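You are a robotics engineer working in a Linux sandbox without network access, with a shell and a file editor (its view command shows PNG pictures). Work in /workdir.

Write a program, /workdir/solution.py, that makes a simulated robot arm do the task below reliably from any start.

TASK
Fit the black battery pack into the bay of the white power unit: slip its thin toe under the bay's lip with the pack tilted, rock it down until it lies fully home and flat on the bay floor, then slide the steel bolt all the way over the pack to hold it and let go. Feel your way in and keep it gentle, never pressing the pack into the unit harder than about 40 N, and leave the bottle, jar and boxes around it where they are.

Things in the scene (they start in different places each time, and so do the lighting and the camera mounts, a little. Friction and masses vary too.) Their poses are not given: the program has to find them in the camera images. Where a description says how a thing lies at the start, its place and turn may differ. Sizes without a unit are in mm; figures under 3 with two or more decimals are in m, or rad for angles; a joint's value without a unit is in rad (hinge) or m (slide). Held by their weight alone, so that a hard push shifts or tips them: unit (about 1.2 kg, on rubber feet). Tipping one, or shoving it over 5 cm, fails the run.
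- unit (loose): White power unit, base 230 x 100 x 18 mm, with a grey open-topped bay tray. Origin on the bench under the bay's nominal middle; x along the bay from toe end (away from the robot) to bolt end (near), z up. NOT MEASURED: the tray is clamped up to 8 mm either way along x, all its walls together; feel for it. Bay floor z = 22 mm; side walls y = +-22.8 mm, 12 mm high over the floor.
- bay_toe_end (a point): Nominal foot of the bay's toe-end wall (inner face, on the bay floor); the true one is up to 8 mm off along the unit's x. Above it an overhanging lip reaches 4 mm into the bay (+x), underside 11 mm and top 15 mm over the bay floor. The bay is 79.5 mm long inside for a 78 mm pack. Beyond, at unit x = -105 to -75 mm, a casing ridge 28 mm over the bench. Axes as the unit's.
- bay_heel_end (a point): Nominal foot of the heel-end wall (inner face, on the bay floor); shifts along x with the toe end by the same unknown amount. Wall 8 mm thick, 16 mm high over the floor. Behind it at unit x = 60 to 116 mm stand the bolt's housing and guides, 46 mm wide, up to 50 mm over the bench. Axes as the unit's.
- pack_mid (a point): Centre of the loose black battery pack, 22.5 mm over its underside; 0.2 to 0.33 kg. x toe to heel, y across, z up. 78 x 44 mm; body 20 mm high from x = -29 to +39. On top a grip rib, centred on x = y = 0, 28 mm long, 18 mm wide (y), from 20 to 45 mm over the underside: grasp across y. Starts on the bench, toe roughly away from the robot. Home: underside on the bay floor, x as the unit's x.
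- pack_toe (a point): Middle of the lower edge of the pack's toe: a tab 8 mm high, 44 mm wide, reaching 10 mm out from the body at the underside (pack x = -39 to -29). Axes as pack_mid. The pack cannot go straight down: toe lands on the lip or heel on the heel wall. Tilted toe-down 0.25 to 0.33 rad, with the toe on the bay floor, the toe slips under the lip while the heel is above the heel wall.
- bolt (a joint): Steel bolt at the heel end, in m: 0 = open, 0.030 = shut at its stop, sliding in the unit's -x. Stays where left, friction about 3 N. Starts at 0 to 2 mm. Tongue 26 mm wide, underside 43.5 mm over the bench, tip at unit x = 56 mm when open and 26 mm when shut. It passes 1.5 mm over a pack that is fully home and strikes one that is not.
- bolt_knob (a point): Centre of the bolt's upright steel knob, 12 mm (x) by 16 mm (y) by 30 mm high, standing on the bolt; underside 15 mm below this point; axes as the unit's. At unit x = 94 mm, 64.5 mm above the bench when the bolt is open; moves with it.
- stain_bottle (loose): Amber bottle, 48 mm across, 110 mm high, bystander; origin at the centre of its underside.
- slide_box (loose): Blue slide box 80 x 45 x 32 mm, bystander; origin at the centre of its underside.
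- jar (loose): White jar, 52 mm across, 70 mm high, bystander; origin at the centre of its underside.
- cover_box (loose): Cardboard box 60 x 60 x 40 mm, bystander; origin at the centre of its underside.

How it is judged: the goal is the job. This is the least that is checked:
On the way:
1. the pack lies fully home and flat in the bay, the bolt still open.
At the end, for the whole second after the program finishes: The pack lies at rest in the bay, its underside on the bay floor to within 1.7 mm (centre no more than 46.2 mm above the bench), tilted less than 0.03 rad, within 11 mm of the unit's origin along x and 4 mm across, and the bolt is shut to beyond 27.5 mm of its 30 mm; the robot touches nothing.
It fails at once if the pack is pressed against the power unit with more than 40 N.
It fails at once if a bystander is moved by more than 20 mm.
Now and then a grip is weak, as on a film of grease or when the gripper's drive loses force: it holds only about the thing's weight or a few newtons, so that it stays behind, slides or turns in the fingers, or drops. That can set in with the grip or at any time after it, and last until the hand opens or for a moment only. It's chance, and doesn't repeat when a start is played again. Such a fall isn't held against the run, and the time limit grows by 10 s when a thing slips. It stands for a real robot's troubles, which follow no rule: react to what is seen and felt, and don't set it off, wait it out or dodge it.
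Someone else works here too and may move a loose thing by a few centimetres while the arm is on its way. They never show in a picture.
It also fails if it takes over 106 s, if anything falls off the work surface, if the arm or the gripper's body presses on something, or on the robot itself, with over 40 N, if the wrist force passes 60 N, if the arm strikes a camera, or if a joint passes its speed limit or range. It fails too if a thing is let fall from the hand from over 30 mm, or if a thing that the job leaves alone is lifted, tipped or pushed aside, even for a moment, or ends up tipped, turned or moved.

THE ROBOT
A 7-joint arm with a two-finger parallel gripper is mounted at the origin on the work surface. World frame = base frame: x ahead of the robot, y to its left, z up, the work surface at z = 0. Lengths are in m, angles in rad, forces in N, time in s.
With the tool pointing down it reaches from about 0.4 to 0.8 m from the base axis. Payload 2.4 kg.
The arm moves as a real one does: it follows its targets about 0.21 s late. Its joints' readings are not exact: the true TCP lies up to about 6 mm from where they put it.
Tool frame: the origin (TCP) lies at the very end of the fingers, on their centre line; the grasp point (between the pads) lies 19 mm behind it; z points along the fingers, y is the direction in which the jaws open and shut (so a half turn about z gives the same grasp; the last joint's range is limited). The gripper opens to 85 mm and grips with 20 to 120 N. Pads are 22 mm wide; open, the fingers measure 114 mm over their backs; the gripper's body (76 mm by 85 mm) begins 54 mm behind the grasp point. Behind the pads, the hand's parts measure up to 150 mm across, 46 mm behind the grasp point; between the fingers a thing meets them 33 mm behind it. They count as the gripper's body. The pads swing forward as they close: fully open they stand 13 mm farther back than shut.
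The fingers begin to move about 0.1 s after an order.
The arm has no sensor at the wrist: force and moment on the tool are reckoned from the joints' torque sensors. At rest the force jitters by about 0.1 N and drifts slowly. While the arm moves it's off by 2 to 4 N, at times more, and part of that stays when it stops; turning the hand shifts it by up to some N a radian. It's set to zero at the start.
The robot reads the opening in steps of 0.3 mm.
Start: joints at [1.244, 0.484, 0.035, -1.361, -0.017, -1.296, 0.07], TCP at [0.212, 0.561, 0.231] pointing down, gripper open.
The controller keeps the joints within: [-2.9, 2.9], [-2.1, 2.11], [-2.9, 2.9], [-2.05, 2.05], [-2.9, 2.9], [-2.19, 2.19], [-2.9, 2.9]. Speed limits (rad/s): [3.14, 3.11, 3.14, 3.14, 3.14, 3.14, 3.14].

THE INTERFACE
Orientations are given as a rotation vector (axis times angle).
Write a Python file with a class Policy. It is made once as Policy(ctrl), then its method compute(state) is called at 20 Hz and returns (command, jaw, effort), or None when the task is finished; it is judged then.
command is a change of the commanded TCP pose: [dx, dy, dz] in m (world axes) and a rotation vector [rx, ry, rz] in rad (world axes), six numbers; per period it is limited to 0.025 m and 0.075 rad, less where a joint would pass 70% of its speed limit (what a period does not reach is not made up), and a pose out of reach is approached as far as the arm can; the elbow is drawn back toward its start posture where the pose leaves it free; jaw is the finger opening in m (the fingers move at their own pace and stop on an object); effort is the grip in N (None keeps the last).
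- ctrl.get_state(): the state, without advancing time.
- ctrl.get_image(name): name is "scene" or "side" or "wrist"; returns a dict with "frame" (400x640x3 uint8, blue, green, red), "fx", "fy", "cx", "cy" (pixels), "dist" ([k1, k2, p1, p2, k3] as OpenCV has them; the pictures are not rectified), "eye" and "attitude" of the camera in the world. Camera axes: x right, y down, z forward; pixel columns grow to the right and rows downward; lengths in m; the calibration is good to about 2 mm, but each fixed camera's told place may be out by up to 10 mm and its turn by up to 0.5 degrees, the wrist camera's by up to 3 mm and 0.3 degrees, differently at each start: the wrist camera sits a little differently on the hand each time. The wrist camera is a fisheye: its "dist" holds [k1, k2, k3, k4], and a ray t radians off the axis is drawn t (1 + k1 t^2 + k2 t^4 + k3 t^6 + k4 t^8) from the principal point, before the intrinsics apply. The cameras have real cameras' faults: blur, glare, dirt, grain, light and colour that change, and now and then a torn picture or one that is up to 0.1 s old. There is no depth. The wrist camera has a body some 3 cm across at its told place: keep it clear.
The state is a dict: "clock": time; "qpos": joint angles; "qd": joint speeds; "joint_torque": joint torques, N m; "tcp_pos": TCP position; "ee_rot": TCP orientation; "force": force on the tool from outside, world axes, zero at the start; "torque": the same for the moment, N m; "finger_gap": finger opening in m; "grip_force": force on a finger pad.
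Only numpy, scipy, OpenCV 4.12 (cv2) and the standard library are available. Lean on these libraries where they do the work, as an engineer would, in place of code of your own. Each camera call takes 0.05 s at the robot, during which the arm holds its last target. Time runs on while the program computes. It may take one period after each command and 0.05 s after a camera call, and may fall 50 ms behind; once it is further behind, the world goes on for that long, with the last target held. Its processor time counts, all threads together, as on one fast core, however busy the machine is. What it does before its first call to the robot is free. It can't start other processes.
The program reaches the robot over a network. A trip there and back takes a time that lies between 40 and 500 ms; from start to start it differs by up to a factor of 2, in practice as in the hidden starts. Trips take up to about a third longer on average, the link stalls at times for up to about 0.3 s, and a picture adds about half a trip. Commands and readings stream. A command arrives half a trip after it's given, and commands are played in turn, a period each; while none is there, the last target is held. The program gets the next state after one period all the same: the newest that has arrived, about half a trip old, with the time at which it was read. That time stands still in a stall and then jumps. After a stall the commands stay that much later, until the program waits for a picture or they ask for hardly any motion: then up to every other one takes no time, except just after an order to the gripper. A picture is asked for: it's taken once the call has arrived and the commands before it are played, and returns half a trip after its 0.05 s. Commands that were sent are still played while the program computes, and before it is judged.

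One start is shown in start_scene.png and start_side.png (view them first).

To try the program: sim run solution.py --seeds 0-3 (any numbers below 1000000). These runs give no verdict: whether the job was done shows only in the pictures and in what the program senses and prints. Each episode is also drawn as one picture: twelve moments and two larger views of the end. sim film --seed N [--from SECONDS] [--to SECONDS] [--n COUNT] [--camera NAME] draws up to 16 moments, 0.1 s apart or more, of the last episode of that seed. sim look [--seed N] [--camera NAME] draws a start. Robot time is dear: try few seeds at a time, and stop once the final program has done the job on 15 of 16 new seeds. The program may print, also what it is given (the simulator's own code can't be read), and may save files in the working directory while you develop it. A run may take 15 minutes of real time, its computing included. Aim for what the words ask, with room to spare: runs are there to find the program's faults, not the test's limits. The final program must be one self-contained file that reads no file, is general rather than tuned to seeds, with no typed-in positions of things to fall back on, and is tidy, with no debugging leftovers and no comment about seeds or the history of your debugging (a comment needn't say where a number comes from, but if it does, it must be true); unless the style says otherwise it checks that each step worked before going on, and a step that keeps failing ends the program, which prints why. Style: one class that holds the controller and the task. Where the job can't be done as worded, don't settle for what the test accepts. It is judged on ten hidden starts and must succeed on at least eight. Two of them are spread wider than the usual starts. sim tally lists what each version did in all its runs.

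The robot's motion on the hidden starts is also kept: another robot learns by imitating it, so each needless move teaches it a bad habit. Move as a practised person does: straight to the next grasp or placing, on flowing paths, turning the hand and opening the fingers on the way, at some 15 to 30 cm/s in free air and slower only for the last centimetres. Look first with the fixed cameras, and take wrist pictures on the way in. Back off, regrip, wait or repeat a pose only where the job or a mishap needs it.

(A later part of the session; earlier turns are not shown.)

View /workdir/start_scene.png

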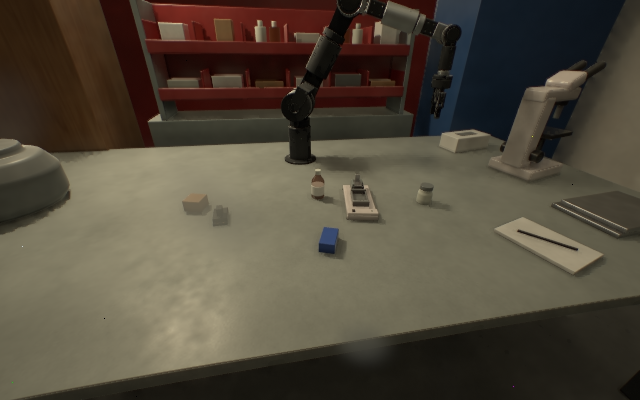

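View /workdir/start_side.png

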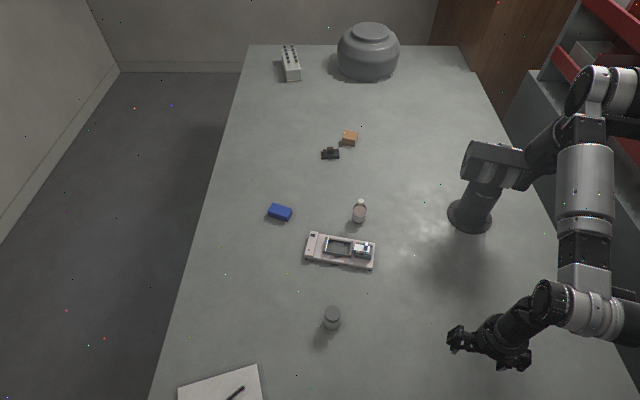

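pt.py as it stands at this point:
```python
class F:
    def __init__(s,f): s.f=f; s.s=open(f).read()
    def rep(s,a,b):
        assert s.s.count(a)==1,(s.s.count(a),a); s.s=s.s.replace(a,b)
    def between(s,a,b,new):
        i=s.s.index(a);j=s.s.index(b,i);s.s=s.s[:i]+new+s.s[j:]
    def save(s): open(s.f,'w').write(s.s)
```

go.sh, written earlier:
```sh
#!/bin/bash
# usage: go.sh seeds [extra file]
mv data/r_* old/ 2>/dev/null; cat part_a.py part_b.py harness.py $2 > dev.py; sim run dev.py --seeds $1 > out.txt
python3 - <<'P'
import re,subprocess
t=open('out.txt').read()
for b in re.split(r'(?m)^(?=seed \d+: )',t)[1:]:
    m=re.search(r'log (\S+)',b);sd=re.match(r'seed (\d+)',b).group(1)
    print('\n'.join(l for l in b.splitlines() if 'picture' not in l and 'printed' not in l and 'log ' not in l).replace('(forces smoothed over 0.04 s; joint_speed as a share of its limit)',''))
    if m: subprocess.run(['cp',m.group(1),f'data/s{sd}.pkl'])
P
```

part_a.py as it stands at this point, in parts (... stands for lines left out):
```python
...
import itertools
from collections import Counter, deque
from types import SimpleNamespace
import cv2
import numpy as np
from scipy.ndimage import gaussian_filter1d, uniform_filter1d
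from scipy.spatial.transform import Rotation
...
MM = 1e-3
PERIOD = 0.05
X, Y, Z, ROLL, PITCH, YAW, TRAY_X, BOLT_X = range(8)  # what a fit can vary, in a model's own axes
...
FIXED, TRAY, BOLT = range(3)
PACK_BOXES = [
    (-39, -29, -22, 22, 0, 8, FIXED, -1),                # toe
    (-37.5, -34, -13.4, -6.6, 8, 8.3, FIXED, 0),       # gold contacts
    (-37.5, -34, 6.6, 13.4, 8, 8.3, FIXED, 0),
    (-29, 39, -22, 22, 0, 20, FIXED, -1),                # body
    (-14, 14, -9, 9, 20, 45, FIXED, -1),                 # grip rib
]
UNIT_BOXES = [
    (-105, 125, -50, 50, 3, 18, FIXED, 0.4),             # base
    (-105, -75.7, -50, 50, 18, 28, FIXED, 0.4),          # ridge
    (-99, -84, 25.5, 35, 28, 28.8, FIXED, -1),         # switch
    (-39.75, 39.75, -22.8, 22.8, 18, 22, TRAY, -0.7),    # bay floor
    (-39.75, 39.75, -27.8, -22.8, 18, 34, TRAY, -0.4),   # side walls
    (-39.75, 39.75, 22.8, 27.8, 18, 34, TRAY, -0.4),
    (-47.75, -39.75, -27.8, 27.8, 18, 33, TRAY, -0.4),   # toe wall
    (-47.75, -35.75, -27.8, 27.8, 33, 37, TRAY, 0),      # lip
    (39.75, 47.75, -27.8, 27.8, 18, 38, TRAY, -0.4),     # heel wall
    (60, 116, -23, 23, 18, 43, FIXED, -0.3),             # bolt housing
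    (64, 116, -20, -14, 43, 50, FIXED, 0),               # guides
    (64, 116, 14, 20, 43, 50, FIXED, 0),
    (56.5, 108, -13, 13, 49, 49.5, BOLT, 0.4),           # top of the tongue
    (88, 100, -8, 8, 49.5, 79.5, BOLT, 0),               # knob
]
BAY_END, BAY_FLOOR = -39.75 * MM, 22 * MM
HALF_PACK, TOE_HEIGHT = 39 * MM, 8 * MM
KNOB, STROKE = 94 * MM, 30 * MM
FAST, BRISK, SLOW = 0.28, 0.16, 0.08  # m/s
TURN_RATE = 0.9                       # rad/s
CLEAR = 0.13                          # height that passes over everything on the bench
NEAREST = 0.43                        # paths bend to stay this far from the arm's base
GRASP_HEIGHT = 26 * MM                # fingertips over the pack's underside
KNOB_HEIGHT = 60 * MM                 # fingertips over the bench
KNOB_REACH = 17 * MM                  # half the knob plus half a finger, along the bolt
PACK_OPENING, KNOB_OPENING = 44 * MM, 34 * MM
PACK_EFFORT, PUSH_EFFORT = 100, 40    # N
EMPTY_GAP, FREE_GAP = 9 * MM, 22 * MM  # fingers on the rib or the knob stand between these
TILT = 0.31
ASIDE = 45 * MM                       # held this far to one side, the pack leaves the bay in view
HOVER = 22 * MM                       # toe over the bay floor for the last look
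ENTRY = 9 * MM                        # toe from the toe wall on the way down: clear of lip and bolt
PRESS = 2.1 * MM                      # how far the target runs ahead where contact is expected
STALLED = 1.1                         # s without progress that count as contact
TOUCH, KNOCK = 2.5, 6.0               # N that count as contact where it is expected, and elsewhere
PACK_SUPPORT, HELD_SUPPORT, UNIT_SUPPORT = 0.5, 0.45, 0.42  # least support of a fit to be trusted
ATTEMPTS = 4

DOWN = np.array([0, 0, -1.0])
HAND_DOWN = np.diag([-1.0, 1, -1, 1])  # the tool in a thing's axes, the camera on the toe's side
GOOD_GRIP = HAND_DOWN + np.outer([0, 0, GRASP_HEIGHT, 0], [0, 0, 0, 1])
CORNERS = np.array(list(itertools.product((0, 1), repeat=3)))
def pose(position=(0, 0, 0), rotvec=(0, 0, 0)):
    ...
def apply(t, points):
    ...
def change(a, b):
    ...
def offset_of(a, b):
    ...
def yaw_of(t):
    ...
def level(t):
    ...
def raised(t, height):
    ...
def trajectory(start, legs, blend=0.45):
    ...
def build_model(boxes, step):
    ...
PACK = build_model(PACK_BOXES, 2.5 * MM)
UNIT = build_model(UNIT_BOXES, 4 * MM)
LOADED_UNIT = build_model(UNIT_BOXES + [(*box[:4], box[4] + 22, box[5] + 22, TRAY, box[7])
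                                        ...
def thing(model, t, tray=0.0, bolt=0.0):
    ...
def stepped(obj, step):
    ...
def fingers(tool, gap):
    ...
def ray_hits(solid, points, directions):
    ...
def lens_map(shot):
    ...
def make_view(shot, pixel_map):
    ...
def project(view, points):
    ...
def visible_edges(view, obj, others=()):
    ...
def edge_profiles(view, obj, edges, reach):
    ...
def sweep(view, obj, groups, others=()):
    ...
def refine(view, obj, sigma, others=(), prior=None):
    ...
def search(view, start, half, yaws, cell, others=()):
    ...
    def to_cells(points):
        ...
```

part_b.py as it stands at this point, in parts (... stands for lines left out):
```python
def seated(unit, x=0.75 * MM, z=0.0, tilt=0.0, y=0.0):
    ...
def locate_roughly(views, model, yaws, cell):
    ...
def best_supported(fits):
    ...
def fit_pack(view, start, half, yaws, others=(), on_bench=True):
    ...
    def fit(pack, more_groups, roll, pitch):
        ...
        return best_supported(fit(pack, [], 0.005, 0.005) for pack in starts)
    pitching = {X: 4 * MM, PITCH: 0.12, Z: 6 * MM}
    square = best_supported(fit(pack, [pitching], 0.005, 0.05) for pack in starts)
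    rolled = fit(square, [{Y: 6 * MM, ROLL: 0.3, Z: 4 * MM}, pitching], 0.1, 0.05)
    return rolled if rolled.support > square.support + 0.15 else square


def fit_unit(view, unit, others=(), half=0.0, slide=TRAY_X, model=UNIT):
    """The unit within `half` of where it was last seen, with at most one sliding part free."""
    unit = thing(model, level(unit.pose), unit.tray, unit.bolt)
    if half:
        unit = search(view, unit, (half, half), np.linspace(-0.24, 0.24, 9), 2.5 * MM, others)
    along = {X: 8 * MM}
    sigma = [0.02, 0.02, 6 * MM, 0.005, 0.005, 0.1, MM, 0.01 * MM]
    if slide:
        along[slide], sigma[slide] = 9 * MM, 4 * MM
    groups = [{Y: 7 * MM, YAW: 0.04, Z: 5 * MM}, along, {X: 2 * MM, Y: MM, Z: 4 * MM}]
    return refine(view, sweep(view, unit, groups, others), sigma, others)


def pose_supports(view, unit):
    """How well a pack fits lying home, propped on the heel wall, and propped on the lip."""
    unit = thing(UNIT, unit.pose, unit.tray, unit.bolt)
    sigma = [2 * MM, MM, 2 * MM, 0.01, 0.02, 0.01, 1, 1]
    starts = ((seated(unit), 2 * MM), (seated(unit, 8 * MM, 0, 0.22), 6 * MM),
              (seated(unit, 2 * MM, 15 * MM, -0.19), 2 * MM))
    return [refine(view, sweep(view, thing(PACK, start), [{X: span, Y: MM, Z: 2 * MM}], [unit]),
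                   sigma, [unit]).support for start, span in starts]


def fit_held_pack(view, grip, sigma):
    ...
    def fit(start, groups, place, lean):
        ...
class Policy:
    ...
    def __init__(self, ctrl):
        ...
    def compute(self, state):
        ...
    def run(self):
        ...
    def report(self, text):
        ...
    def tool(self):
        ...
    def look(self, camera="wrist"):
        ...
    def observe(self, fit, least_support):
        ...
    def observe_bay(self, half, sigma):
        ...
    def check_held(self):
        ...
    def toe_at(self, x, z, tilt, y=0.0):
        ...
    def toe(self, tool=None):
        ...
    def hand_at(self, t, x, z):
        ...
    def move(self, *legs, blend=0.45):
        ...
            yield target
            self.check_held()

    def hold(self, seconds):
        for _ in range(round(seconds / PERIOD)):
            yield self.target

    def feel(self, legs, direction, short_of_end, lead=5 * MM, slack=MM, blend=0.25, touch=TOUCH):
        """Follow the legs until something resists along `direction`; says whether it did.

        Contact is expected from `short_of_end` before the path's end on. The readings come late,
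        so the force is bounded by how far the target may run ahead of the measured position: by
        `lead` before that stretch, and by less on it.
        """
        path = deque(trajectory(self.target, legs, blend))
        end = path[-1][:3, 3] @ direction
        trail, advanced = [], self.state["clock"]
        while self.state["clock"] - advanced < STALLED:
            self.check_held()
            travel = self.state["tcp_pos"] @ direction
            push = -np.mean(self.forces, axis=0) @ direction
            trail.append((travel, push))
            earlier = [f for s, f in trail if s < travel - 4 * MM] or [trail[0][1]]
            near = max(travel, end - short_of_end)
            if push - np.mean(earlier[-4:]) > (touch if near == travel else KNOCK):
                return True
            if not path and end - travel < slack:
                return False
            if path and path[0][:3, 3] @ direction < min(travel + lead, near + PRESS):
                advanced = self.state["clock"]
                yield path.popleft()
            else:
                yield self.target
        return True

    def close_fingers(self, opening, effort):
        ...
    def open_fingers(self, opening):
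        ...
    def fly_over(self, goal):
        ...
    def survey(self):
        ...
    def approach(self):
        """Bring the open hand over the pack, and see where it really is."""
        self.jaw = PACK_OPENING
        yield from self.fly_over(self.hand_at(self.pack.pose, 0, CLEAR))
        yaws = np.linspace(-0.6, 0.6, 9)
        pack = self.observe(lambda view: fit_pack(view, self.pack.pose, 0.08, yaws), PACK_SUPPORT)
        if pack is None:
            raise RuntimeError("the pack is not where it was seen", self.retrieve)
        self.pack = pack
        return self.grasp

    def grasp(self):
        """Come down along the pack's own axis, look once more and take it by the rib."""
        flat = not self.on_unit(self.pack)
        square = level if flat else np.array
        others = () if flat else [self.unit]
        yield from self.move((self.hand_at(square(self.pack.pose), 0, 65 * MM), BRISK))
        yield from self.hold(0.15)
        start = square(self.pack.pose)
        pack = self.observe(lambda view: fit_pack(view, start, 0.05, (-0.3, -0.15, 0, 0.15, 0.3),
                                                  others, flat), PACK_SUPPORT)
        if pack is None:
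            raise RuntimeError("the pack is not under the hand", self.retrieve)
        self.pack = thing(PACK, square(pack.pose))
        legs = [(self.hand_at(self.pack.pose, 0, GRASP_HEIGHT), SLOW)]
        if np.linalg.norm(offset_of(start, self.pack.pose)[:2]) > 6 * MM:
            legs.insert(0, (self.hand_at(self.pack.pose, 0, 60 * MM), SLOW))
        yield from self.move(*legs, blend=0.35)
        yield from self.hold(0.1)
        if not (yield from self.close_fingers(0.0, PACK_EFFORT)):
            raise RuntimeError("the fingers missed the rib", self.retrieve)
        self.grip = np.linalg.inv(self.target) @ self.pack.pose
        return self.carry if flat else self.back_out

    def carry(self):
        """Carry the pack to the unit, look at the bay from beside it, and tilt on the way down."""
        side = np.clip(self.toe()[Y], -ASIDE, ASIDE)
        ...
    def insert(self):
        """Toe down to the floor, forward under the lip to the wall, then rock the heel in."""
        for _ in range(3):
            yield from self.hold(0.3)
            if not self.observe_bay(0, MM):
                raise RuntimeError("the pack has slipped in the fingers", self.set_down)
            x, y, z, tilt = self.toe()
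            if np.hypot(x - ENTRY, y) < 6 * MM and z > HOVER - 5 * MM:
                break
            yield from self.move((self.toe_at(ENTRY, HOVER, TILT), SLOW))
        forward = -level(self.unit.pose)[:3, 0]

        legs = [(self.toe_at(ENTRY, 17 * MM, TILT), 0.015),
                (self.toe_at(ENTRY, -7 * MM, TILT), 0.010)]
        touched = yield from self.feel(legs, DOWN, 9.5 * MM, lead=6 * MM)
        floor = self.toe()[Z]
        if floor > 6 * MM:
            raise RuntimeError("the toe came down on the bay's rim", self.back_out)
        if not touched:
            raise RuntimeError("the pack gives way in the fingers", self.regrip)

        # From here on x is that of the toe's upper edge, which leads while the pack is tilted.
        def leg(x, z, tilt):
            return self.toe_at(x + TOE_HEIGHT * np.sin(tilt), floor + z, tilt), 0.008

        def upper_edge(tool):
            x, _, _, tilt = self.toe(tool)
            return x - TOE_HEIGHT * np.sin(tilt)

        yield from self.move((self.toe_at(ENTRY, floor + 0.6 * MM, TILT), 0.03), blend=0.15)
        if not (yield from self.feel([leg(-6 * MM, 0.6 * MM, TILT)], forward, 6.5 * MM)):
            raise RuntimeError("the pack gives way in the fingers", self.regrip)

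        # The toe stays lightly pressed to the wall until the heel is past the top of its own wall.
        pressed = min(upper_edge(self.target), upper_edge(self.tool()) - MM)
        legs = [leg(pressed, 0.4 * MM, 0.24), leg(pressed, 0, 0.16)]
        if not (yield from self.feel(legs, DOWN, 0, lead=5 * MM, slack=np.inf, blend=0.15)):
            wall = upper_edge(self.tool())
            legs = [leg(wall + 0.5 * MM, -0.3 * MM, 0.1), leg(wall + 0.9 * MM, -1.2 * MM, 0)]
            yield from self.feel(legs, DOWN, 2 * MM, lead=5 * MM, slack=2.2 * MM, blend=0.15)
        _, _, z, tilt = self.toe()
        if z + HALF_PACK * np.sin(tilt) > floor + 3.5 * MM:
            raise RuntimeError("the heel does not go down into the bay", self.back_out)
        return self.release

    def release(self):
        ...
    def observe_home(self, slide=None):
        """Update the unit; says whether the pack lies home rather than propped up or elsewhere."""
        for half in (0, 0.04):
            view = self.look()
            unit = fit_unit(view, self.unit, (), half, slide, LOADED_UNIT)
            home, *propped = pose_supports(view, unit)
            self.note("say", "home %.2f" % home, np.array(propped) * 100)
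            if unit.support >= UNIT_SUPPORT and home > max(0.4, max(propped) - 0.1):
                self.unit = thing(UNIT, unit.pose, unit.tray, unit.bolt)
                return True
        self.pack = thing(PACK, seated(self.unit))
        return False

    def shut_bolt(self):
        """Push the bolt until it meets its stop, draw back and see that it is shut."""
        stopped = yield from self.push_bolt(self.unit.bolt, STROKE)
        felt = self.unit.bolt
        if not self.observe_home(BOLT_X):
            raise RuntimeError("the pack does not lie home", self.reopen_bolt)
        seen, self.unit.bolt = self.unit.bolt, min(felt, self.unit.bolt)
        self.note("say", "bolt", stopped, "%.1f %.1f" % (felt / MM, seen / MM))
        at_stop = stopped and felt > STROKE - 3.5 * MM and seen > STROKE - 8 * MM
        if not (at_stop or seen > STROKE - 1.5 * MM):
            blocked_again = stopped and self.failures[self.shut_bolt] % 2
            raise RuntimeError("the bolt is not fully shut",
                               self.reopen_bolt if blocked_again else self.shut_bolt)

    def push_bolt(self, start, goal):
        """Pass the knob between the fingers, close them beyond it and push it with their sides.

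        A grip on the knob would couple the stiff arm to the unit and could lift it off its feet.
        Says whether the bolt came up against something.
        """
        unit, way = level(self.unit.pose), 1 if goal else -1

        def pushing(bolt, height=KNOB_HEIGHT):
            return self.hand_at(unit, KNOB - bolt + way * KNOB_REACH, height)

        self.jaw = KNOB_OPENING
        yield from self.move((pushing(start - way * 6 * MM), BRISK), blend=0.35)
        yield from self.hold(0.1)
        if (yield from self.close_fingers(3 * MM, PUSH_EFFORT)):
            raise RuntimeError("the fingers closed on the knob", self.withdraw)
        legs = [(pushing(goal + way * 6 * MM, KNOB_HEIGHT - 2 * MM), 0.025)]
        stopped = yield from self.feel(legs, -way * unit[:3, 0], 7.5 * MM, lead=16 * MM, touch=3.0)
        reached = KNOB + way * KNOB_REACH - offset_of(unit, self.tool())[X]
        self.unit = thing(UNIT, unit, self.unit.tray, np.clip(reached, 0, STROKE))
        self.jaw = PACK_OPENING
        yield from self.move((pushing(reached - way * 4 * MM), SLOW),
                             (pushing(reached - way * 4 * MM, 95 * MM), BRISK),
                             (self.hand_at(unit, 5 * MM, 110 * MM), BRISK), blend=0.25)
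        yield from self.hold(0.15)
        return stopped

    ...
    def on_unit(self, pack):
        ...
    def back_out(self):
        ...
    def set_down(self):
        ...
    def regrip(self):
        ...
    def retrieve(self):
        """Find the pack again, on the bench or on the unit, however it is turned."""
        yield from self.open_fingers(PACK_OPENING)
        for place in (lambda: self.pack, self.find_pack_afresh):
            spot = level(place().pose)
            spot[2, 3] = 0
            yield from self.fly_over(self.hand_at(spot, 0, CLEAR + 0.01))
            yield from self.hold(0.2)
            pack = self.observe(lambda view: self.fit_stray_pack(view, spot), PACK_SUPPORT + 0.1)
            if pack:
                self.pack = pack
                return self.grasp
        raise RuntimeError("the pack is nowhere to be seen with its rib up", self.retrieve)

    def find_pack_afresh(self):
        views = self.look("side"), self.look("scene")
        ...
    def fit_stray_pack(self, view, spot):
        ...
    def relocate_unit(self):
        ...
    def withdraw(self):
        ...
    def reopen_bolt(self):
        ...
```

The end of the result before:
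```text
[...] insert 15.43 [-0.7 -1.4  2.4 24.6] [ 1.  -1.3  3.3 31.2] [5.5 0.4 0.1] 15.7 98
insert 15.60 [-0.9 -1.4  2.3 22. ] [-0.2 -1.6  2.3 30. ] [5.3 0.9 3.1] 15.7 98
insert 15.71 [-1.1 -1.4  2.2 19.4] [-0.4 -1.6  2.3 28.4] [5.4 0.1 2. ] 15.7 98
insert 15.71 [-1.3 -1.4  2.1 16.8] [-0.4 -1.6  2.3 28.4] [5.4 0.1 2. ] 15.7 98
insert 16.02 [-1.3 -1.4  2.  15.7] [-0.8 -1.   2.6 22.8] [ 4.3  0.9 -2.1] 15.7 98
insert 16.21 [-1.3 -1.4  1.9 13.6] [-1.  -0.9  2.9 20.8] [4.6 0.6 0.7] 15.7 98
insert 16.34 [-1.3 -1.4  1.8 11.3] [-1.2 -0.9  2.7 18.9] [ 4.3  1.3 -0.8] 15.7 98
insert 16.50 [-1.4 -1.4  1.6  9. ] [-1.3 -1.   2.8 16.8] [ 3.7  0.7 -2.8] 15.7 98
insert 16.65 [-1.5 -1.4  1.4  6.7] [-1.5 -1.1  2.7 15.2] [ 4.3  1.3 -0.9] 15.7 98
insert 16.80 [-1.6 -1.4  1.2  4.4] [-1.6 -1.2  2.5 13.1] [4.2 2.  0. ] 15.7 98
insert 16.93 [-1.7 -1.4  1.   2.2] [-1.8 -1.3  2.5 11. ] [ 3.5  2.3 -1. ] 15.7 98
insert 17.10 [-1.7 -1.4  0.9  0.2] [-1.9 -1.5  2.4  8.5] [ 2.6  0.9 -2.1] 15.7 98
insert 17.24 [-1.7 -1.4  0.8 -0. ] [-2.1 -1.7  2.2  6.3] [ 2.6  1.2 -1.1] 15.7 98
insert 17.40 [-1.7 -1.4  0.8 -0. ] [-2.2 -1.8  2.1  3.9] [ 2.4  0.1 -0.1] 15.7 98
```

```bash
cd /workdir && cp part_a.py old/part_a_v8.py && cp part_b.py old/part_b_v8.py && cat > p9.py <<'E'
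from pt import F
a=F('part_a.py')
a.rep('''PRESS = 2.1 * MM                      # how far the target runs ahead where contact is expected
''','''PRESS, LIGHT_PRESS = 2.1 * MM, 1.6 * MM  # how far the target runs ahead where contact is expected
''')
a.rep("PACK_SUPPORT, HELD_SUPPORT, UNIT_SUPPORT = 0.5, 0.45, 0.42  # least support of a fit to be trusted",
"PACK_SUPPORT, UNIT_SUPPORT = 0.45, 0.42  # least support of a fit that is trusted")
a.save()
b=F('part_b.py')
b.s=b.s.replace('HELD_SUPPORT','PACK_SUPPORT')
b.rep("PACK_SUPPORT + 0.1)\n            if pack:","PACK_SUPPORT + 0.15)\n            if pack:")
b.between("    def feel(","        path = deque",'''    def feel(self, legs, direction, zone, lead=5 * MM, press=PRESS, slack=MM, blend=0.25):
        """Follow the legs until something resists along `direction`; says whether it did.

        Contact is expected in the last `zone` of the path, which is done when the tool is within
        `slack` of its end. The readings come late, so the force is bounded by how far the target
        may run ahead of the measured position: by `lead` before the zone, and by `press` in it.
        """
''')
b.rep("end - short_of_end","end - zone")
b.rep("(touch if near","(TOUCH if near")
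b.rep("near + PRESS)","near + press)")
b.rep('''        if not (yield from self.feel([leg(-6 * MM, 0.6 * MM, TILT)], forward, 6.5 * MM)):
''','''        legs = [leg(-6 * MM, 0.6 * MM, TILT)]
        if not (yield from self.feel(legs, forward, 6.5 * MM, press=LIGHT_PRESS)):
''')
b.rep("if not (yield from self.feel(legs, DOWN, 0, lead=5 * MM, slack=np.inf, blend=0.15)):","if not (yield from self.feel(legs, DOWN, 0, slack=np.inf, blend=0.15)):")
b.rep("[leg(wall + 0.5 * MM, -0.3 * MM, 0.1), leg(wall + 0.9 * MM, -1.2 * MM, 0)]","[leg(wall + 0.2 * MM, -0.3 * MM, 0.1), leg(wall + 0.5 * MM, -1.2 * MM, 0)]")
b.rep("self.feel(legs, DOWN, 2 * MM, lead=5 * MM, slack=2.2 * MM","self.feel(legs, DOWN, 2 * MM, slack=2.2 * MM")
b.rep('''            self.note("say", "home %.2f" % home, np.array(propped) * 100)
''','')
b.between("    def shut_bolt(","    def push_bolt",'''    def shut_bolt(self):
        """Push the bolt until it meets its stop, draw back and see that it is shut."""
        before = self.unit.pose
        stopped, felt = yield from self.push_bolt(self.unit.bolt, STROKE)
        if not self.observe_home(BOLT_X):
            raise RuntimeError("the pack does not lie home", self.reopen_bolt)
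        felt += min(offset_of(before, self.unit.pose)[X], 0)  # less what the unit itself has slid
        if (stopped and felt > STROKE - 3.5 * MM) or self.unit.bolt > STROKE - 1.5 * MM:
            return None
        self.unit.bolt = min(felt, self.unit.bolt)
        blocked_again = stopped and self.failures[self.shut_bolt] % 2
        raise RuntimeError("the bolt is not fully shut",
                           self.reopen_bolt if blocked_again else self.shut_bolt)

''')
b.rep("        Says whether the bolt came up against something.","        Returns whether the bolt came up against something, and how far shut it was by then.")
b.rep("lead=16 * MM, touch=3.0)","lead=16 * MM)")
b.rep("        return stopped\n","        return stopped, reached\n")
b.save()
a=F('part_a.py')
a.save()
E
python3 p9.py; python3 rep.py t data/s16.pkl shut_bolt 2 | sed -n 15,50p; for s in 8 10 12 16 18 24 43 45; do python3 rep.py s data/s$s.pkl | grep -E "data|grasp|carry|insert" | cut -c1-130; done
```

```text
shut_bolt 20.09 [112.1   0.2  11.   -0.5] [110.3   0.2  12.   -0.6] [-0.9 -0.6  1. ] 28.1 0
shut_bolt 20.18 [112.1   0.2  11.   -0.5] [111.    0.2  11.7  -0.6] [-0.4 -0.8  1.2] 15.7 0
shut_bolt 20.29 [111.3   0.2  10.9  -0.5] [111.5   0.2  11.5  -0.6] [-0.3 -0.8  1.2] 3.0 0
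shut_bolt 20.38 [109.6   0.2  10.8  -0.5] [111.7   0.2  11.5  -0.6] [-0.3 -0.5  1.2] 3.0 0
shut_bolt 20.48 [107.1   0.2  10.7  -0.5] [111.8   0.2  11.6  -0.6] [-0.4 -0.3  1.3] 3.0 0
shut_bolt 20.57 [104.6   0.2  10.6  -0.5] [111.9   0.2  11.6  -0.6] [-0.6 -0.3  1.1] 3.0 0
shut_bolt 20.67 [102.1   0.2  10.5  -0.5] [111.6   0.2  11.7  -0.6] [-0.4 -0.3  1.1] 3.0 0
shut_bolt 20.78 [99.6  0.2 10.4 -0.5] [109.2   0.2  12.2  -0.7] [ 0.7 -0.5  1. ] 3.0 0
shut_bolt 20.88 [97.1  0.2 10.2 -0.5] [106.9   0.2  11.9  -0.7] [0.8 0.5 1.5] 3.0 0
shut_bolt 20.98 [94.6  0.2 10.1 -0.5] [104.7   0.2  11.5  -0.7] [ 0.1 -0.1  1.3] 3.0 0
shut_bolt 21.08 [92.1  0.2 10.  -0.5] [103.3   0.2  11.1  -0.4] [ 4.3 -0.9  4.3] 3.0 2
shut_bolt 21.14 [89.6  0.2  9.9 -0.5] [101.8   0.2  11.1  -0.4] [ 4.3 -1.1  4. ] 3.0 2
shut_bolt 21.27 [87.1  0.2  9.8 -0.5] [98.1  0.2 11.1 -0.5] [3.7 0.2 4.9] 3.0 2
shut_bolt 21.38 [84.6  0.2  9.6 -0.5] [95.1  0.1 10.8 -0.5] [4.1 0.7 3.8] 3.0 2
shut_bolt 21.48 [82.1  0.2  9.5 -0.5] [92.7  0.1 10.7 -0.5] [ 3.7 -0.3  3.6] 3.0 2
shut_bolt 21.57 [79.6  0.2  9.4 -0.5] [90.1  0.1 10.6 -0.6] [ 4.3 -0.6  3.9] 3.0 2
shut_bolt 21.68 [77.1  0.2  9.3 -0.5] [87.5  0.1 10.5 -0.6] [ 3.6 -0.7  4. ] 3.0 2
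shut_bolt 21.75 [75.8  0.2  9.2 -0.5] [85.6  0.1 10.4 -0.6] [ 3.5 -1.   3.4] 3.0 2
shut_bolt 21.87 [75.8  0.2  9.2 -0.5] [82.7  0.1 10.3 -0.6] [ 4.7 -1.3  4. ] 3.0 2
shut_bolt 21.99 [75.8  0.2  9.2 -0.5] [79.6  0.2 10.1 -0.6] [ 5.1 -0.6  4.1] 3.0 2
shut_bolt 22.07 [75.8  0.2  9.2 -0.5] [77.7  0.2 10.  -0.6] [ 4.7 -0.5  3.7] 3.0 2
shut_bolt 22.18 [74.6  0.2  9.2 -0.5] [76.5  0.2  9.9 -0.6] [ 4.6 -1.   4.1] 3.0 2
shut_bolt 22.28 [74.6  0.2  9.2 -0.5] [76.1  0.2  9.9 -0.6] [ 4.5 -0.8  3.6] 3.0 2
shut_bolt 22.35 [74.6  0.2  9.2 -0.5] [76.   0.2  9.9 -0.6] [ 4.4 -0.7  3.2] 3.0 2
shut_bolt 22.48 [74.6  0.2  9.2 -0.5] [75.7  0.2  9.9 -0.6] [ 4.8 -0.2  2.2] 3.0 2
shut_bolt 22.58 [73.3  0.2  9.1 -0.5] [75.   0.2  9.9 -0.6] [ 4.4 -0.3  2.4] 3.0 2
shut_bolt 22.68 [73.3  0.2  9.1 -0.5] [74.7  0.2  9.9 -0.6] [ 4.4 -0.5  2.5] 3.0 2
shut_bolt 22.74 [73.3  0.2  9.1 -0.5] [74.6  0.2  9.9 -0.6] [ 4.4 -0.7  2.4] 3.0 2
shut_bolt 22.88 [73.3  0.2  9.1 -0.5] [74.5  0.2  9.8 -0.5] [ 6.5 -1.   4.1] 3.0 3
shut_bolt 22.98 [73.3  0.2  9.1 -0.5] [74.5  0.2  9.7 -0.3] [ 8.2 -1.5  5.7] 3.0 3
shut_bolt 23.08 [75.1  0.2 10.8 -0.5] [74.5  0.2  9.7 -0.3] [ 8.6 -1.5  6.1] 3.0 4
shut_bolt 23.18 [77.2  0.2 18.4 -0.5] [74.5  0.2  9.7 -0.3] [ 8.7 -1.5  6.3] 3.0 4
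shut_bolt 23.28 [78.   0.2 31.7 -0.5] [74.5  0.2  9.7 -0.3] [ 8.7 -1.5  6.4] 3.0 4
shut_bolt 23.38 [72.5  0.2 43.2 -0.5] [74.4  0.2  9.7 -0.3] [ 4.2 -0.2 -1.2] 14.9 2
shut_bolt 23.48 [60.6  0.2 49.4 -0.5] [73.4  0.2 12.8 -0.8] [-0.  -0.1  0.4] 30.1 0
shut_bolt 23.58 [44.9  0.2 52.4 -0.5] [75.8  0.1 20.5 -0.6] [-0.2 -1.   1.3] 43.5 0
data/s8.pkl
  7.0 grasp P sup 0.85 [ 546.5 -266.2   -2.1] rpy [   0.8    0.5 2706. ]
  11.6 carry held 0.85 [-0.  -0.6 26.6  0.6  2.4  0.1]
  11.6 carry U sup 0.86 [539.  267.3  -3. ] rpy [    4.4    -3.4 -2956.5] tray 0.3 bolt -0.0
  13.4 insert held 0.63 [ 0.  -0.5 26.9  0.8  2.7 -0.1]
  13.4 insert U sup 0.92 [538.4 266.2  -2. ] rpy [    7.2    -1.5 -2964.5] tray 0.1 bolt -0.0
  16.5 insert feel True [  9.1   0.    0.3 309.2]
  18.2 insert feel True [  2.5   0.1   1.4 311.8]
  19.1 insert feel False [ -0.6   0.2   1.3 214.3]
  20.4 insert feel False [-1.5 -0.2  0.  22.7]
data/s10.pkl
  6.8 grasp P sup 0.90 [ 480.8 -281.2   -3.4] rpy [  -1.2    2.6 3084. ]
  10.8 carry held 0.91 [-0.  -1.5 27.6  1.7  2.9 -1. ]
  10.8 carry U sup 0.70 [525.4 135.8  10.2] rpy [   6.1    0.4 2947.1] tray 5.5 bolt 0.0
  12.7 insert held 0.76 [-0.  -1.4 27.9  2.5  5.9 -1.8]
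  12.7 insert U sup 0.90 [525.6 141.1  -3.9] rpy [   1.7    2.  2933.8] tray 8.3 bolt 0.0
  13.9 insert held 0.65 [-0.1 -1.4 28.1  3.2  9.3 -3.3]
  13.9 insert U sup 0.87 [525.5 141.2  -4.1] rpy [  -0.9    2.2 2933.8] tray 8.7 bolt 0.0
  16.9 insert feel True [  8.9  -0.1   1.  309. ]
  18.6 insert feel True [  2.2  -0.    2.2 311.3]
  19.6 insert feel False [ -0.5  -0.2   1.9 214.2]
  20.8 insert feel False [-1.8  0.1  0.8 25.2]
data/s12.pkl
  5.3 grasp P sup 0.82 [583.6 278.9  -1.2] rpy [  -1.3   -1.7 2520.2]
  9.6 carry held 0.91 [-0.1  0.2 26.6  1.1  1.6 -0.2]
  9.6 carry U sup 0.80 [ 504.  -236.6   -1.2] rpy [   1.    -0.6 2929.8] tray 6.7 bolt -0.0
  11.3 insert held 0.65 [ 0.5  0.6 25.5  1.2  4.7 -0.1]
  11.3 insert U sup 0.91 [ 503.8 -235.9   -2.2] rpy [   2.5    0.  2949.2] tray 7.4 bolt -0.0
  14.0 insert feel True [  9.   -0.    2.2 309.3]
  15.9 insert feel True [  1.1  -0.    3.5 310.9]
  16.9 insert feel False [ -0.4   0.1   2.5 217.8]
  18.0 insert feel True [-1.5  0.1  2.6 58.1]
data/s16.pkl
  5.2 grasp P sup 0.77 [637.5 217.5  -0.5] rpy [   -1.1     2.1 -2437.3]
  8.8 carry held 0.82 [-0.5  0.2 27.7 -0.1  2.5 -0.1]
  8.8 carry U sup 0.88 [645.4 -94.6  -1.7] rpy [   0.4   -3.2 3028.9] tray 5.4 bolt 0.0
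  10.6 insert held 0.58 [-0.1  0.4 27.2 -0.8  4.8 -0.7]
  10.6 insert U sup 0.89 [645.6 -94.   -1.5] rpy [   5.4    0.6 3050.8] tray 5.6 bolt 0.0
  13.2 insert feel True [  9.   -0.    1.8 309.3]
  15.1 insert feel True [  1.6  -0.    3.  310.7]
  16.0 insert feel False [ -0.9   0.4   2.4 228.4]
  17.6 insert feel False [-2.4 -0.4  1.8 16.7]
data/s18.pkl
  5.4 grasp P sup 0.84 [674.6 188.6   1.2] rpy [   -0.4     0.9 -2831. ]
  9.0 carry held 0.66 [-0.5  1.1 28.5 -0.4  2.4  0.4]
  9.0 carry U sup 0.81 [ 545.1 -143.8   -3. ] rpy [  -2.4    0.  2872.1] tray -5.6 bolt 0.0
  10.7 insert held 0.52 [-0.5  1.1 28.6  0.2  3.2 -0.3]
  10.7 insert U sup 0.88 [ 546.9 -142.5   -2.1] rpy [  -1.2    4.7 2887.5] tray -4.9 bolt 0.0
  13.2 insert feel True [  9.   -0.    2.5 309.6]
  15.1 insert feel True [  1.6  -0.    3.7 310.6]
  16.0 insert feel False [ -0.3  -0.1   2.8 228.2]
  17.4 insert feel False [-1.6 -0.   2.3 27.3]
data/s24.pkl
  5.3 grasp P sup 0.92 [544.6 120.   -3.7] rpy [  -3.7    4.7 2870.7]
  8.7 carry held 0.85 [-0.7 -2.2 27.6  3.   3.4 -2.7]
  8.7 carry U sup 0.67 [ 505.1 -116.3   -2.1] rpy [  -0.4    5.8 3131.4] tray 5.3 bolt -0.0
  10.3 insert held 0.61 [-1.3 -2.6 28.5  4.   5.8 -3.2]
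  10.3 insert U sup 0.85 [ 504.2 -115.9   -3.4] rpy [   -5.2     0.1 -3135.5] tray 6.3 bolt -0.0
  14.3 insert feel True [  8.9   0.   -1.4 309.1]
  15.9 insert feel True [  3.    0.   -0.3 312.3]
  16.8 insert feel False [ -0.4   0.4  -0.3 212.4]
  18.2 insert feel True [-2.2 -0.  -1.2 13.5]
data/s43.pkl
  6.4 grasp P sup 0.93 [ 561.7 -302.    -1.8] rpy [  -1.6    0.5 2664.9]
  10.3 carry held 0.84 [ 0.2  0.4 27.2  1.   0.6 -1.3]
  10.3 carry U sup 0.77 [586.8  68.   -5.2] rpy [   -1.     -0.7 -2915. ] tray 1.3 bolt 0.0
  12.0 insert held 0.64 [ 0.2  0.4 27.5  2.3  1.9 -2.2]
  12.0 insert U sup 0.85 [585.5  65.5  -3.4] rpy [    0.9     1.8 -2938.1] tray 0.1 bolt 0.0
  15.0 insert feel True [  9.    0.    0.3 309.2]
  16.7 insert feel True [  2.5   0.5   1.5 312.3]
  17.7 insert feel False [  0.   -0.3   0.7 207. ]
  19.1 insert feel False [-1.8 -0.2  0.9  9.5]
data/s45.pkl
  6.2 grasp P sup 0.84 [ 586.1 -154.6   -2.3] rpy [   -0.8     1.2 -2628.9]
  9.7 carry held 0.75 [-0.6  0.4 28.1  0.7 -0.1 -0.9]
  9.7 carry U sup 0.86 [533.1  75.4  -6.1] rpy [   -3.2     2.  -2939. ] tray 4.1 bolt 0.0
  11.6 insert held 0.57 [-0.7  0.4 28.8  1.4 -0.9 -1.7]
  11.6 insert U sup 0.89 [532.7  73.7  -3.6] rpy [   -0.      2.  -2949.6] tray 3.2 bolt 0.0
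  14.7 insert feel True [  8.9  -0.    0.2 309.1]
  16.4 insert feel True [  2.6   0.    1.3 312.6]
  17.4 insert feel False [ -0.6   0.    1.5 215.3]
  18.8 insert feel False [-2.2 -0.1  0.2 25.6]
```

```bash
cd /workdir && cat treg.py; cat dbg.py | head -30; ls data old | head -80
```

```text
from rep import *;import glob
exec(open('part_b.py').read())
rng=np.random.default_rng(1);E1=[];E2=[];EP=[];bad=0
for f in sorted(glob.glob('data/s*.pkl')):
    S=shots(load(f));c=[s for s in S if s.tag=='carry'];h=[s for s in S if s.tag=='insert'];g=[s for s in S if s.tag in('approach','grasp') and 'P' in s.objs]
    if not c or not h:continue
    ref=h[0].objs['U'];bay=lambda u:u.pose@pose((u.tray,0,.022))
    for s,half,E in ((c[0],.07,E1),(h[0],0,E2)):
        v=view(s)
        for j in range(4):
            r=.03 if half else .004
            t=level(ref.pose)@pose((*rng.uniform(-r,r,2),0 if half else rng.uniform(-.003,.003)),(0,0,rng.uniform(-.1,.1)*(1 if half else .25)))
            if half:t[2,3]=g[-1].objs['P'].pose[2,3]
            u=fit_unit(v,thing(UNIT,t,0 if half else ref.tray+rng.uniform(-.003,.003)),[s.objs['P']],half)
            e=np.r_[offset_of(bay(ref),bay(u))[[0,1,2,5]]*1000,u.support*100];E.append(e)
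            if np.abs(e[:3]).max()>(5 if half else 1):print(f,s.tag,e)
    ref=g[1].objs['P']
    for s in g[:2]:
        v=view(s)
        for j in range(3):
            t=level(ref.pose)@pose((*rng.uniform(-.04,.04,2),0),(0,0,rng.uniform(-.3,.3)));t[2,3]=0
            p=fit_pack(v,t,.08,np.linspace(-.6,.6,9));e=np.r_[offset_of(ref.pose,p.pose)[[0,1,2,5]]*1000,p.support*100];EP.append(e)
            if np.abs(e[:3]).max()>5:print(f,s.tag,e)
for E in(E1,E2,EP):E=np.array(E);print(E.mean(0),E.std(0),'min sup',E[:,4].min())
import numpy as np,cv2
import part_a as A
from part_a import *
def mkview(shot,tool=None,gap=None):
    v=make_view(shot,lens_map(shot))
    if tool is not None: v.tool=tool; v.hand=[fingers(tool,gap)]
    return v
def resid(view,o,others=()):
    e=visible_edges(view,o,others);px=project(view,apply(o.pose,o.point[e[0]]))
    ins=np.isfinite(cv2.remap(cv2.blur(view.gray*0+1 if 0 else view.gray,(1,1))+0*cv2.filter2D(view.gray,-1,np.ones((7,7),"f4")),np.float32(px[None]),None,cv2.INTER_LINEAR,borderValue=np.nan)[0]) if len(px) else np.zeros(0,bool)
    e=(e[0][ins],e[1][ins]);px=px[ins]
    if len(px)<5:return None
    sl,jac=edge_profiles(view,o,e,3)
    if len(sl)!=len(px):return None
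    a=np.arange(-3,3.1,.5);k=(sl*np.exp(-(a/4)**2)).argmax(1);k=k.clip(1,11);i=np.arange(len(k))
    off=a[k]+np.clip((sl[i,k-1]-sl[i,k+1])/np.minimum(sl[i,k-1]-2*sl[i,k]+sl[i,k+1],-1e-6),-1,1)/4
    return e[0],px,off,sl[i,k],jac[:,:3]
def overlay(view,objs,size,pad=20):
    g=np.nan_to_num(view.gray)
    rs=[r for r in (resid(view,o,[p for p in objs if p is not o]) for o in objs) if r]
    P=np.vstack([r[1] for r in rs] or [np.array([[0,0],[800,480]])])
    lo=np.clip(P.min(0)-pad,0,[780,460]).astype(int);hi=np.clip(P.max(0)+pad,20,[800,480]).astype(int)
    c=g[lo[1]:hi[1],lo[0]:hi[0]];k=min(size[0]/c.shape[1],size[1]/c.shape[0])
    c=np.clip(c/np.percentile(c,99),0,1)**.75*255
    f=cv2.cvtColor(cv2.resize(c,None,fx=k,fy=k,interpolation=cv2.INTER_CUBIC).clip(0,255).astype('uint8'),cv2.COLOR_GRAY2BGR)
    for _,px,r,s,_ in rs:
        for p,ri,si in zip(px,r,s):
            cv2.circle(f,tuple(np.rint(((p-lo+.5)*k-.5)*16).astype(int)),16,(0,200,0) if abs(ri)<1.5 and si>view.faint else (0,0,255),-1,cv2.LINE_AA,4)
    o=np.zeros((size[1],size[0],3),'uint8');f=f[:size[1],:size[0]];o[:f.shape[0],:f.shape[1]]=f
    return o
data:
e1_0.pkl
e1_1.pkl
p0_0.pkl
p1.pkl
r_220860_4508.pkl
r_220860_4509.pkl
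r_220860_4511.pkl
r_220860_4512.pkl
r_220886_6471.pkl
r_220887_6468.pkl
r_220888_6528.pkl
r_220888_6531.pkl
s10.pkl
s11.pkl
s12.pkl
s13.pkl
s16.pkl
s18.pkl
s24.pkl
s4.pkl
s43.pkl
s45.pkl
s5.pkl
s6.pkl
s7.pkl
s8.pkl
s9.pkl

old:
part_a_v8.py
part_b_v8.py
r_219953186_12206.pkl
r_219953339_12208.pkl
r_219953363_12205.pkl
r_219953596_12207.pkl
r_220287_16410.pkl
r_220287_16413.pkl
r_220287_16414.pkl
r_220287_16415.pkl
r_220437_21478.pkl
r_220437_21479.pkl
r_220437_21481.pkl
r_220438_21482.pkl
r_220668_26639.pkl
r_220668_26643.pkl
r_220669_26642.pkl
r_220669_26644.pkl
r_220698_28056.pkl
r_220698_28059.pkl
r_220707_28685.pkl
r_220713_29219.pkl
```

```bash
cd /workdir && cat > p10.py <<'E'
from pt import F
b=F('part_b.py')
b.between("def fit_unit(","def pose_supports",'''def fit_unit(view, unit, others=(), half=0.0, slide=TRAY_X, model=UNIT):
    """The unit within `half` of where it was last seen, with at most one sliding part free.

    A wide search holds on to the height, which one picture can confuse with the place.
    """
    unit = thing(model, level(unit.pose), unit.tray, unit.bolt)
    if half:
        unit = search(view, unit, (half, half), np.linspace(-0.24, 0.24, 9), 2.5 * MM, others)
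    rise = 1.5 * MM if half else 5 * MM
    along = {X: 8 * MM}
    sigma = [0.02, 0.02, rise, 0.005, 0.005, 0.1, MM, 0.01 * MM]
    if slide:
        along[slide], sigma[slide] = 9 * MM, 4 * MM
    groups = [{Y: 7 * MM, YAW: 0.04, Z: rise}, along, {X: 2 * MM, Y: MM, Z: 0.8 * rise}]
    return refine(view, sweep(view, unit, groups, others), sigma, others)


''')
b.rep('''        self.grip = np.linalg.inv(self.target) @ self.pack.pose
        return self.carry if flat else self.back_out
''','''        self.grip = np.linalg.inv(self.target) @ self.pack.pose
        if not flat:
            return self.back_out
        self.unit.pose[2, 3] = self.pack.pose[2, 3]  # both stand on the bench
        return self.carry
''')
b.rep('''            if pack:
                self.pack = pack
                return self.grasp
''','''            if pack:
                self.pack = pack
                off = offset_of(seated(self.unit), pack.pose)
                fell_home = np.linalg.norm(off[:3]) < 4 * MM and np.linalg.norm(off[3:]) < 0.06
                doubted = self.failures[self.shut_bolt] or self.failures[self.release] > 1
                return self.release if fell_home and not doubted else self.grasp
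''')
b.rep("slack=MM, blend=0.25):","slack=MM, blend=0.25,\n             touch=TOUCH):")
b.rep("(TOUCH if near","(touch if near")
b.rep("lead=16 * MM)","lead=16 * MM, touch=3.0)")
b.save()
E
python3 p10.py; python3 treg.py
cat > fault.py <<'E'

import hashlib as _h
_Q=Policy
class Policy(_Q):
    def __init__(s,ctrl):
        super().__init__(ctrl); s._t0=None; s._done=False; s._mode=None
    def compute(s,st):
        r=super().compute(st)
        if r is None or s.unit is None: return r
        if s._mode is None:
            import os
            for i,m in enumerate(MODES):
                try:
                    os.close(os.open('data/lock_%d'%i,os.O_CREAT|os.O_EXCL)); s._mode=m; break
                except FileExistsError: pass
            print('mode',s._mode)
        m=s._mode
        if s._t0 is None and s.grip is not None:
            x,y,z,t=s.toe()
            go={'low':s._tag=='carry' and st['tcp_pos'][2]>0.04,
                'mid':s._tag=='carry' and abs(y)<0.16,
                'near':s._tag=='carry' and abs(y)<0.05,
                'hover':s._tag=='insert' and z<0.017,
                'floor':s._tag=='insert' and z<0.006 and x<0.007,
                'rock':s._tag=='insert' and t<0.25 and z<0.006}[m[0]]
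            if go: s._t0=st['clock']; s._say('FAULT',m); print('fault at',st['clock'])
        if s._t0 is not None and not s._done:
            if st['clock']-s._t0<m[2] and s.jaw==0: return r[0],m[1],r[2]
            s._done=True
        return r
E
rm -f data/lock_*; (echo "MODES=[('mid',0.022,0.5),('near',0.022,0.5),('hover',0.022,0.5),('floor',0.0185,9)]"; cat fault.py) > f1.py; ./go.sh 20-23 f1.py
```

```text
data/s5.pkl insert [ 2.5  0.   0.1 -0.1 86.7]
data/s5.pkl insert [ 2.5  0.   0.1 -0.1 86.8]
data/s5.pkl insert [ 2.3  0.   0.1 -0.1 88.4]
data/s5.pkl insert [ 2.3  0.   0.1 -0.1 88.3]
data/s8.pkl approach [ -2.    2.2   5.2 -12.4  56.5]
[-0.3 -0.2 -0.6 -0.9 78.8] [ 0.7  1.3  1.3 18.   5.5] min sup 68.69300911854104
[ 0.2  0.   0.  -0.  88.8] [0.6 0.  0.  0.3 3.2] min sup 82.01058201058201
[-0.4  0.3  0.9 -4.8 83.4] [0.6 0.5 1.4 7.5 9.2] min sup 48.372093023255815
seed 20: ran (30.12 s, 1.97 s of it while the program computed)
  peaks : {'wrist_N': 33.06, 'joint_speed': 0.31}; upsets: ['pack was moved 26 mm at 3.3 s']
    mode ('hover', 0.022, 0.5)
    fault at 12.4417
     13.4 s  setback: the toe came down on the bay's rim
     17.2 s  setback: the toe came down on the bay's rim
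     18.7 s  setback: the pack has slipped in the fingers
     28.7 s  giving up: the pack has left the fingers
seed 21: ran (39.28 s, 11.35 s of it while the program computed)
  peaks : {'wrist_N': 10.06, 'joint_speed': 0.31}
    mode ('near', 0.022, 0.5)
    fault at 10.125
     11.6 s  setback: the pack has left the fingers
     19.0 s  setback: the pack is nowhere to be seen with its rib up
     26.3 s  setback: the pack is nowhere to be seen with its rib up
     32.3 s  setback: the pack is nowhere to be seen with its rib up
     37.7 s  giving up: the pack is nowhere to be seen with its rib up
seed 22: ran (30.44 s, 1.71 s of it while the program computed)
  peaks : {'wrist_N': 21.21, 'joint_speed': 0.37}
    mode ('floor', 0.0185, 9)
    fault at 14.925
     17.2 s  setback: the pack gives way in the fingers
     24.3 s  setback: the toe came down on the bay's rim
     27.5 s  setback: the toe came down on the bay's rim
     28.9 s  giving up: the pack has slipped in the fingers
seed 23: ran (31.55 s, 5.8 s of it while the program computed)
  peaks : {'wrist_N': 8.86, 'joint_speed': 0.19}; upsets: ['pack was moved 27 mm at 3.9 s']
    mode ('mid', 0.022, 0.5)
    fault at 9.3083
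     11.2 s  setback: the pack has left the fingers
     16.3 s  setback: the pack is nowhere to be seen with its rib up
     20.9 s  setback: the pack is nowhere to be seen with its rib up
     25.5 s  setback: the pack is nowhere to be seen with its rib up
     29.9 s  giving up: the pack is nowhere to be seen with its rib up
4 run
```

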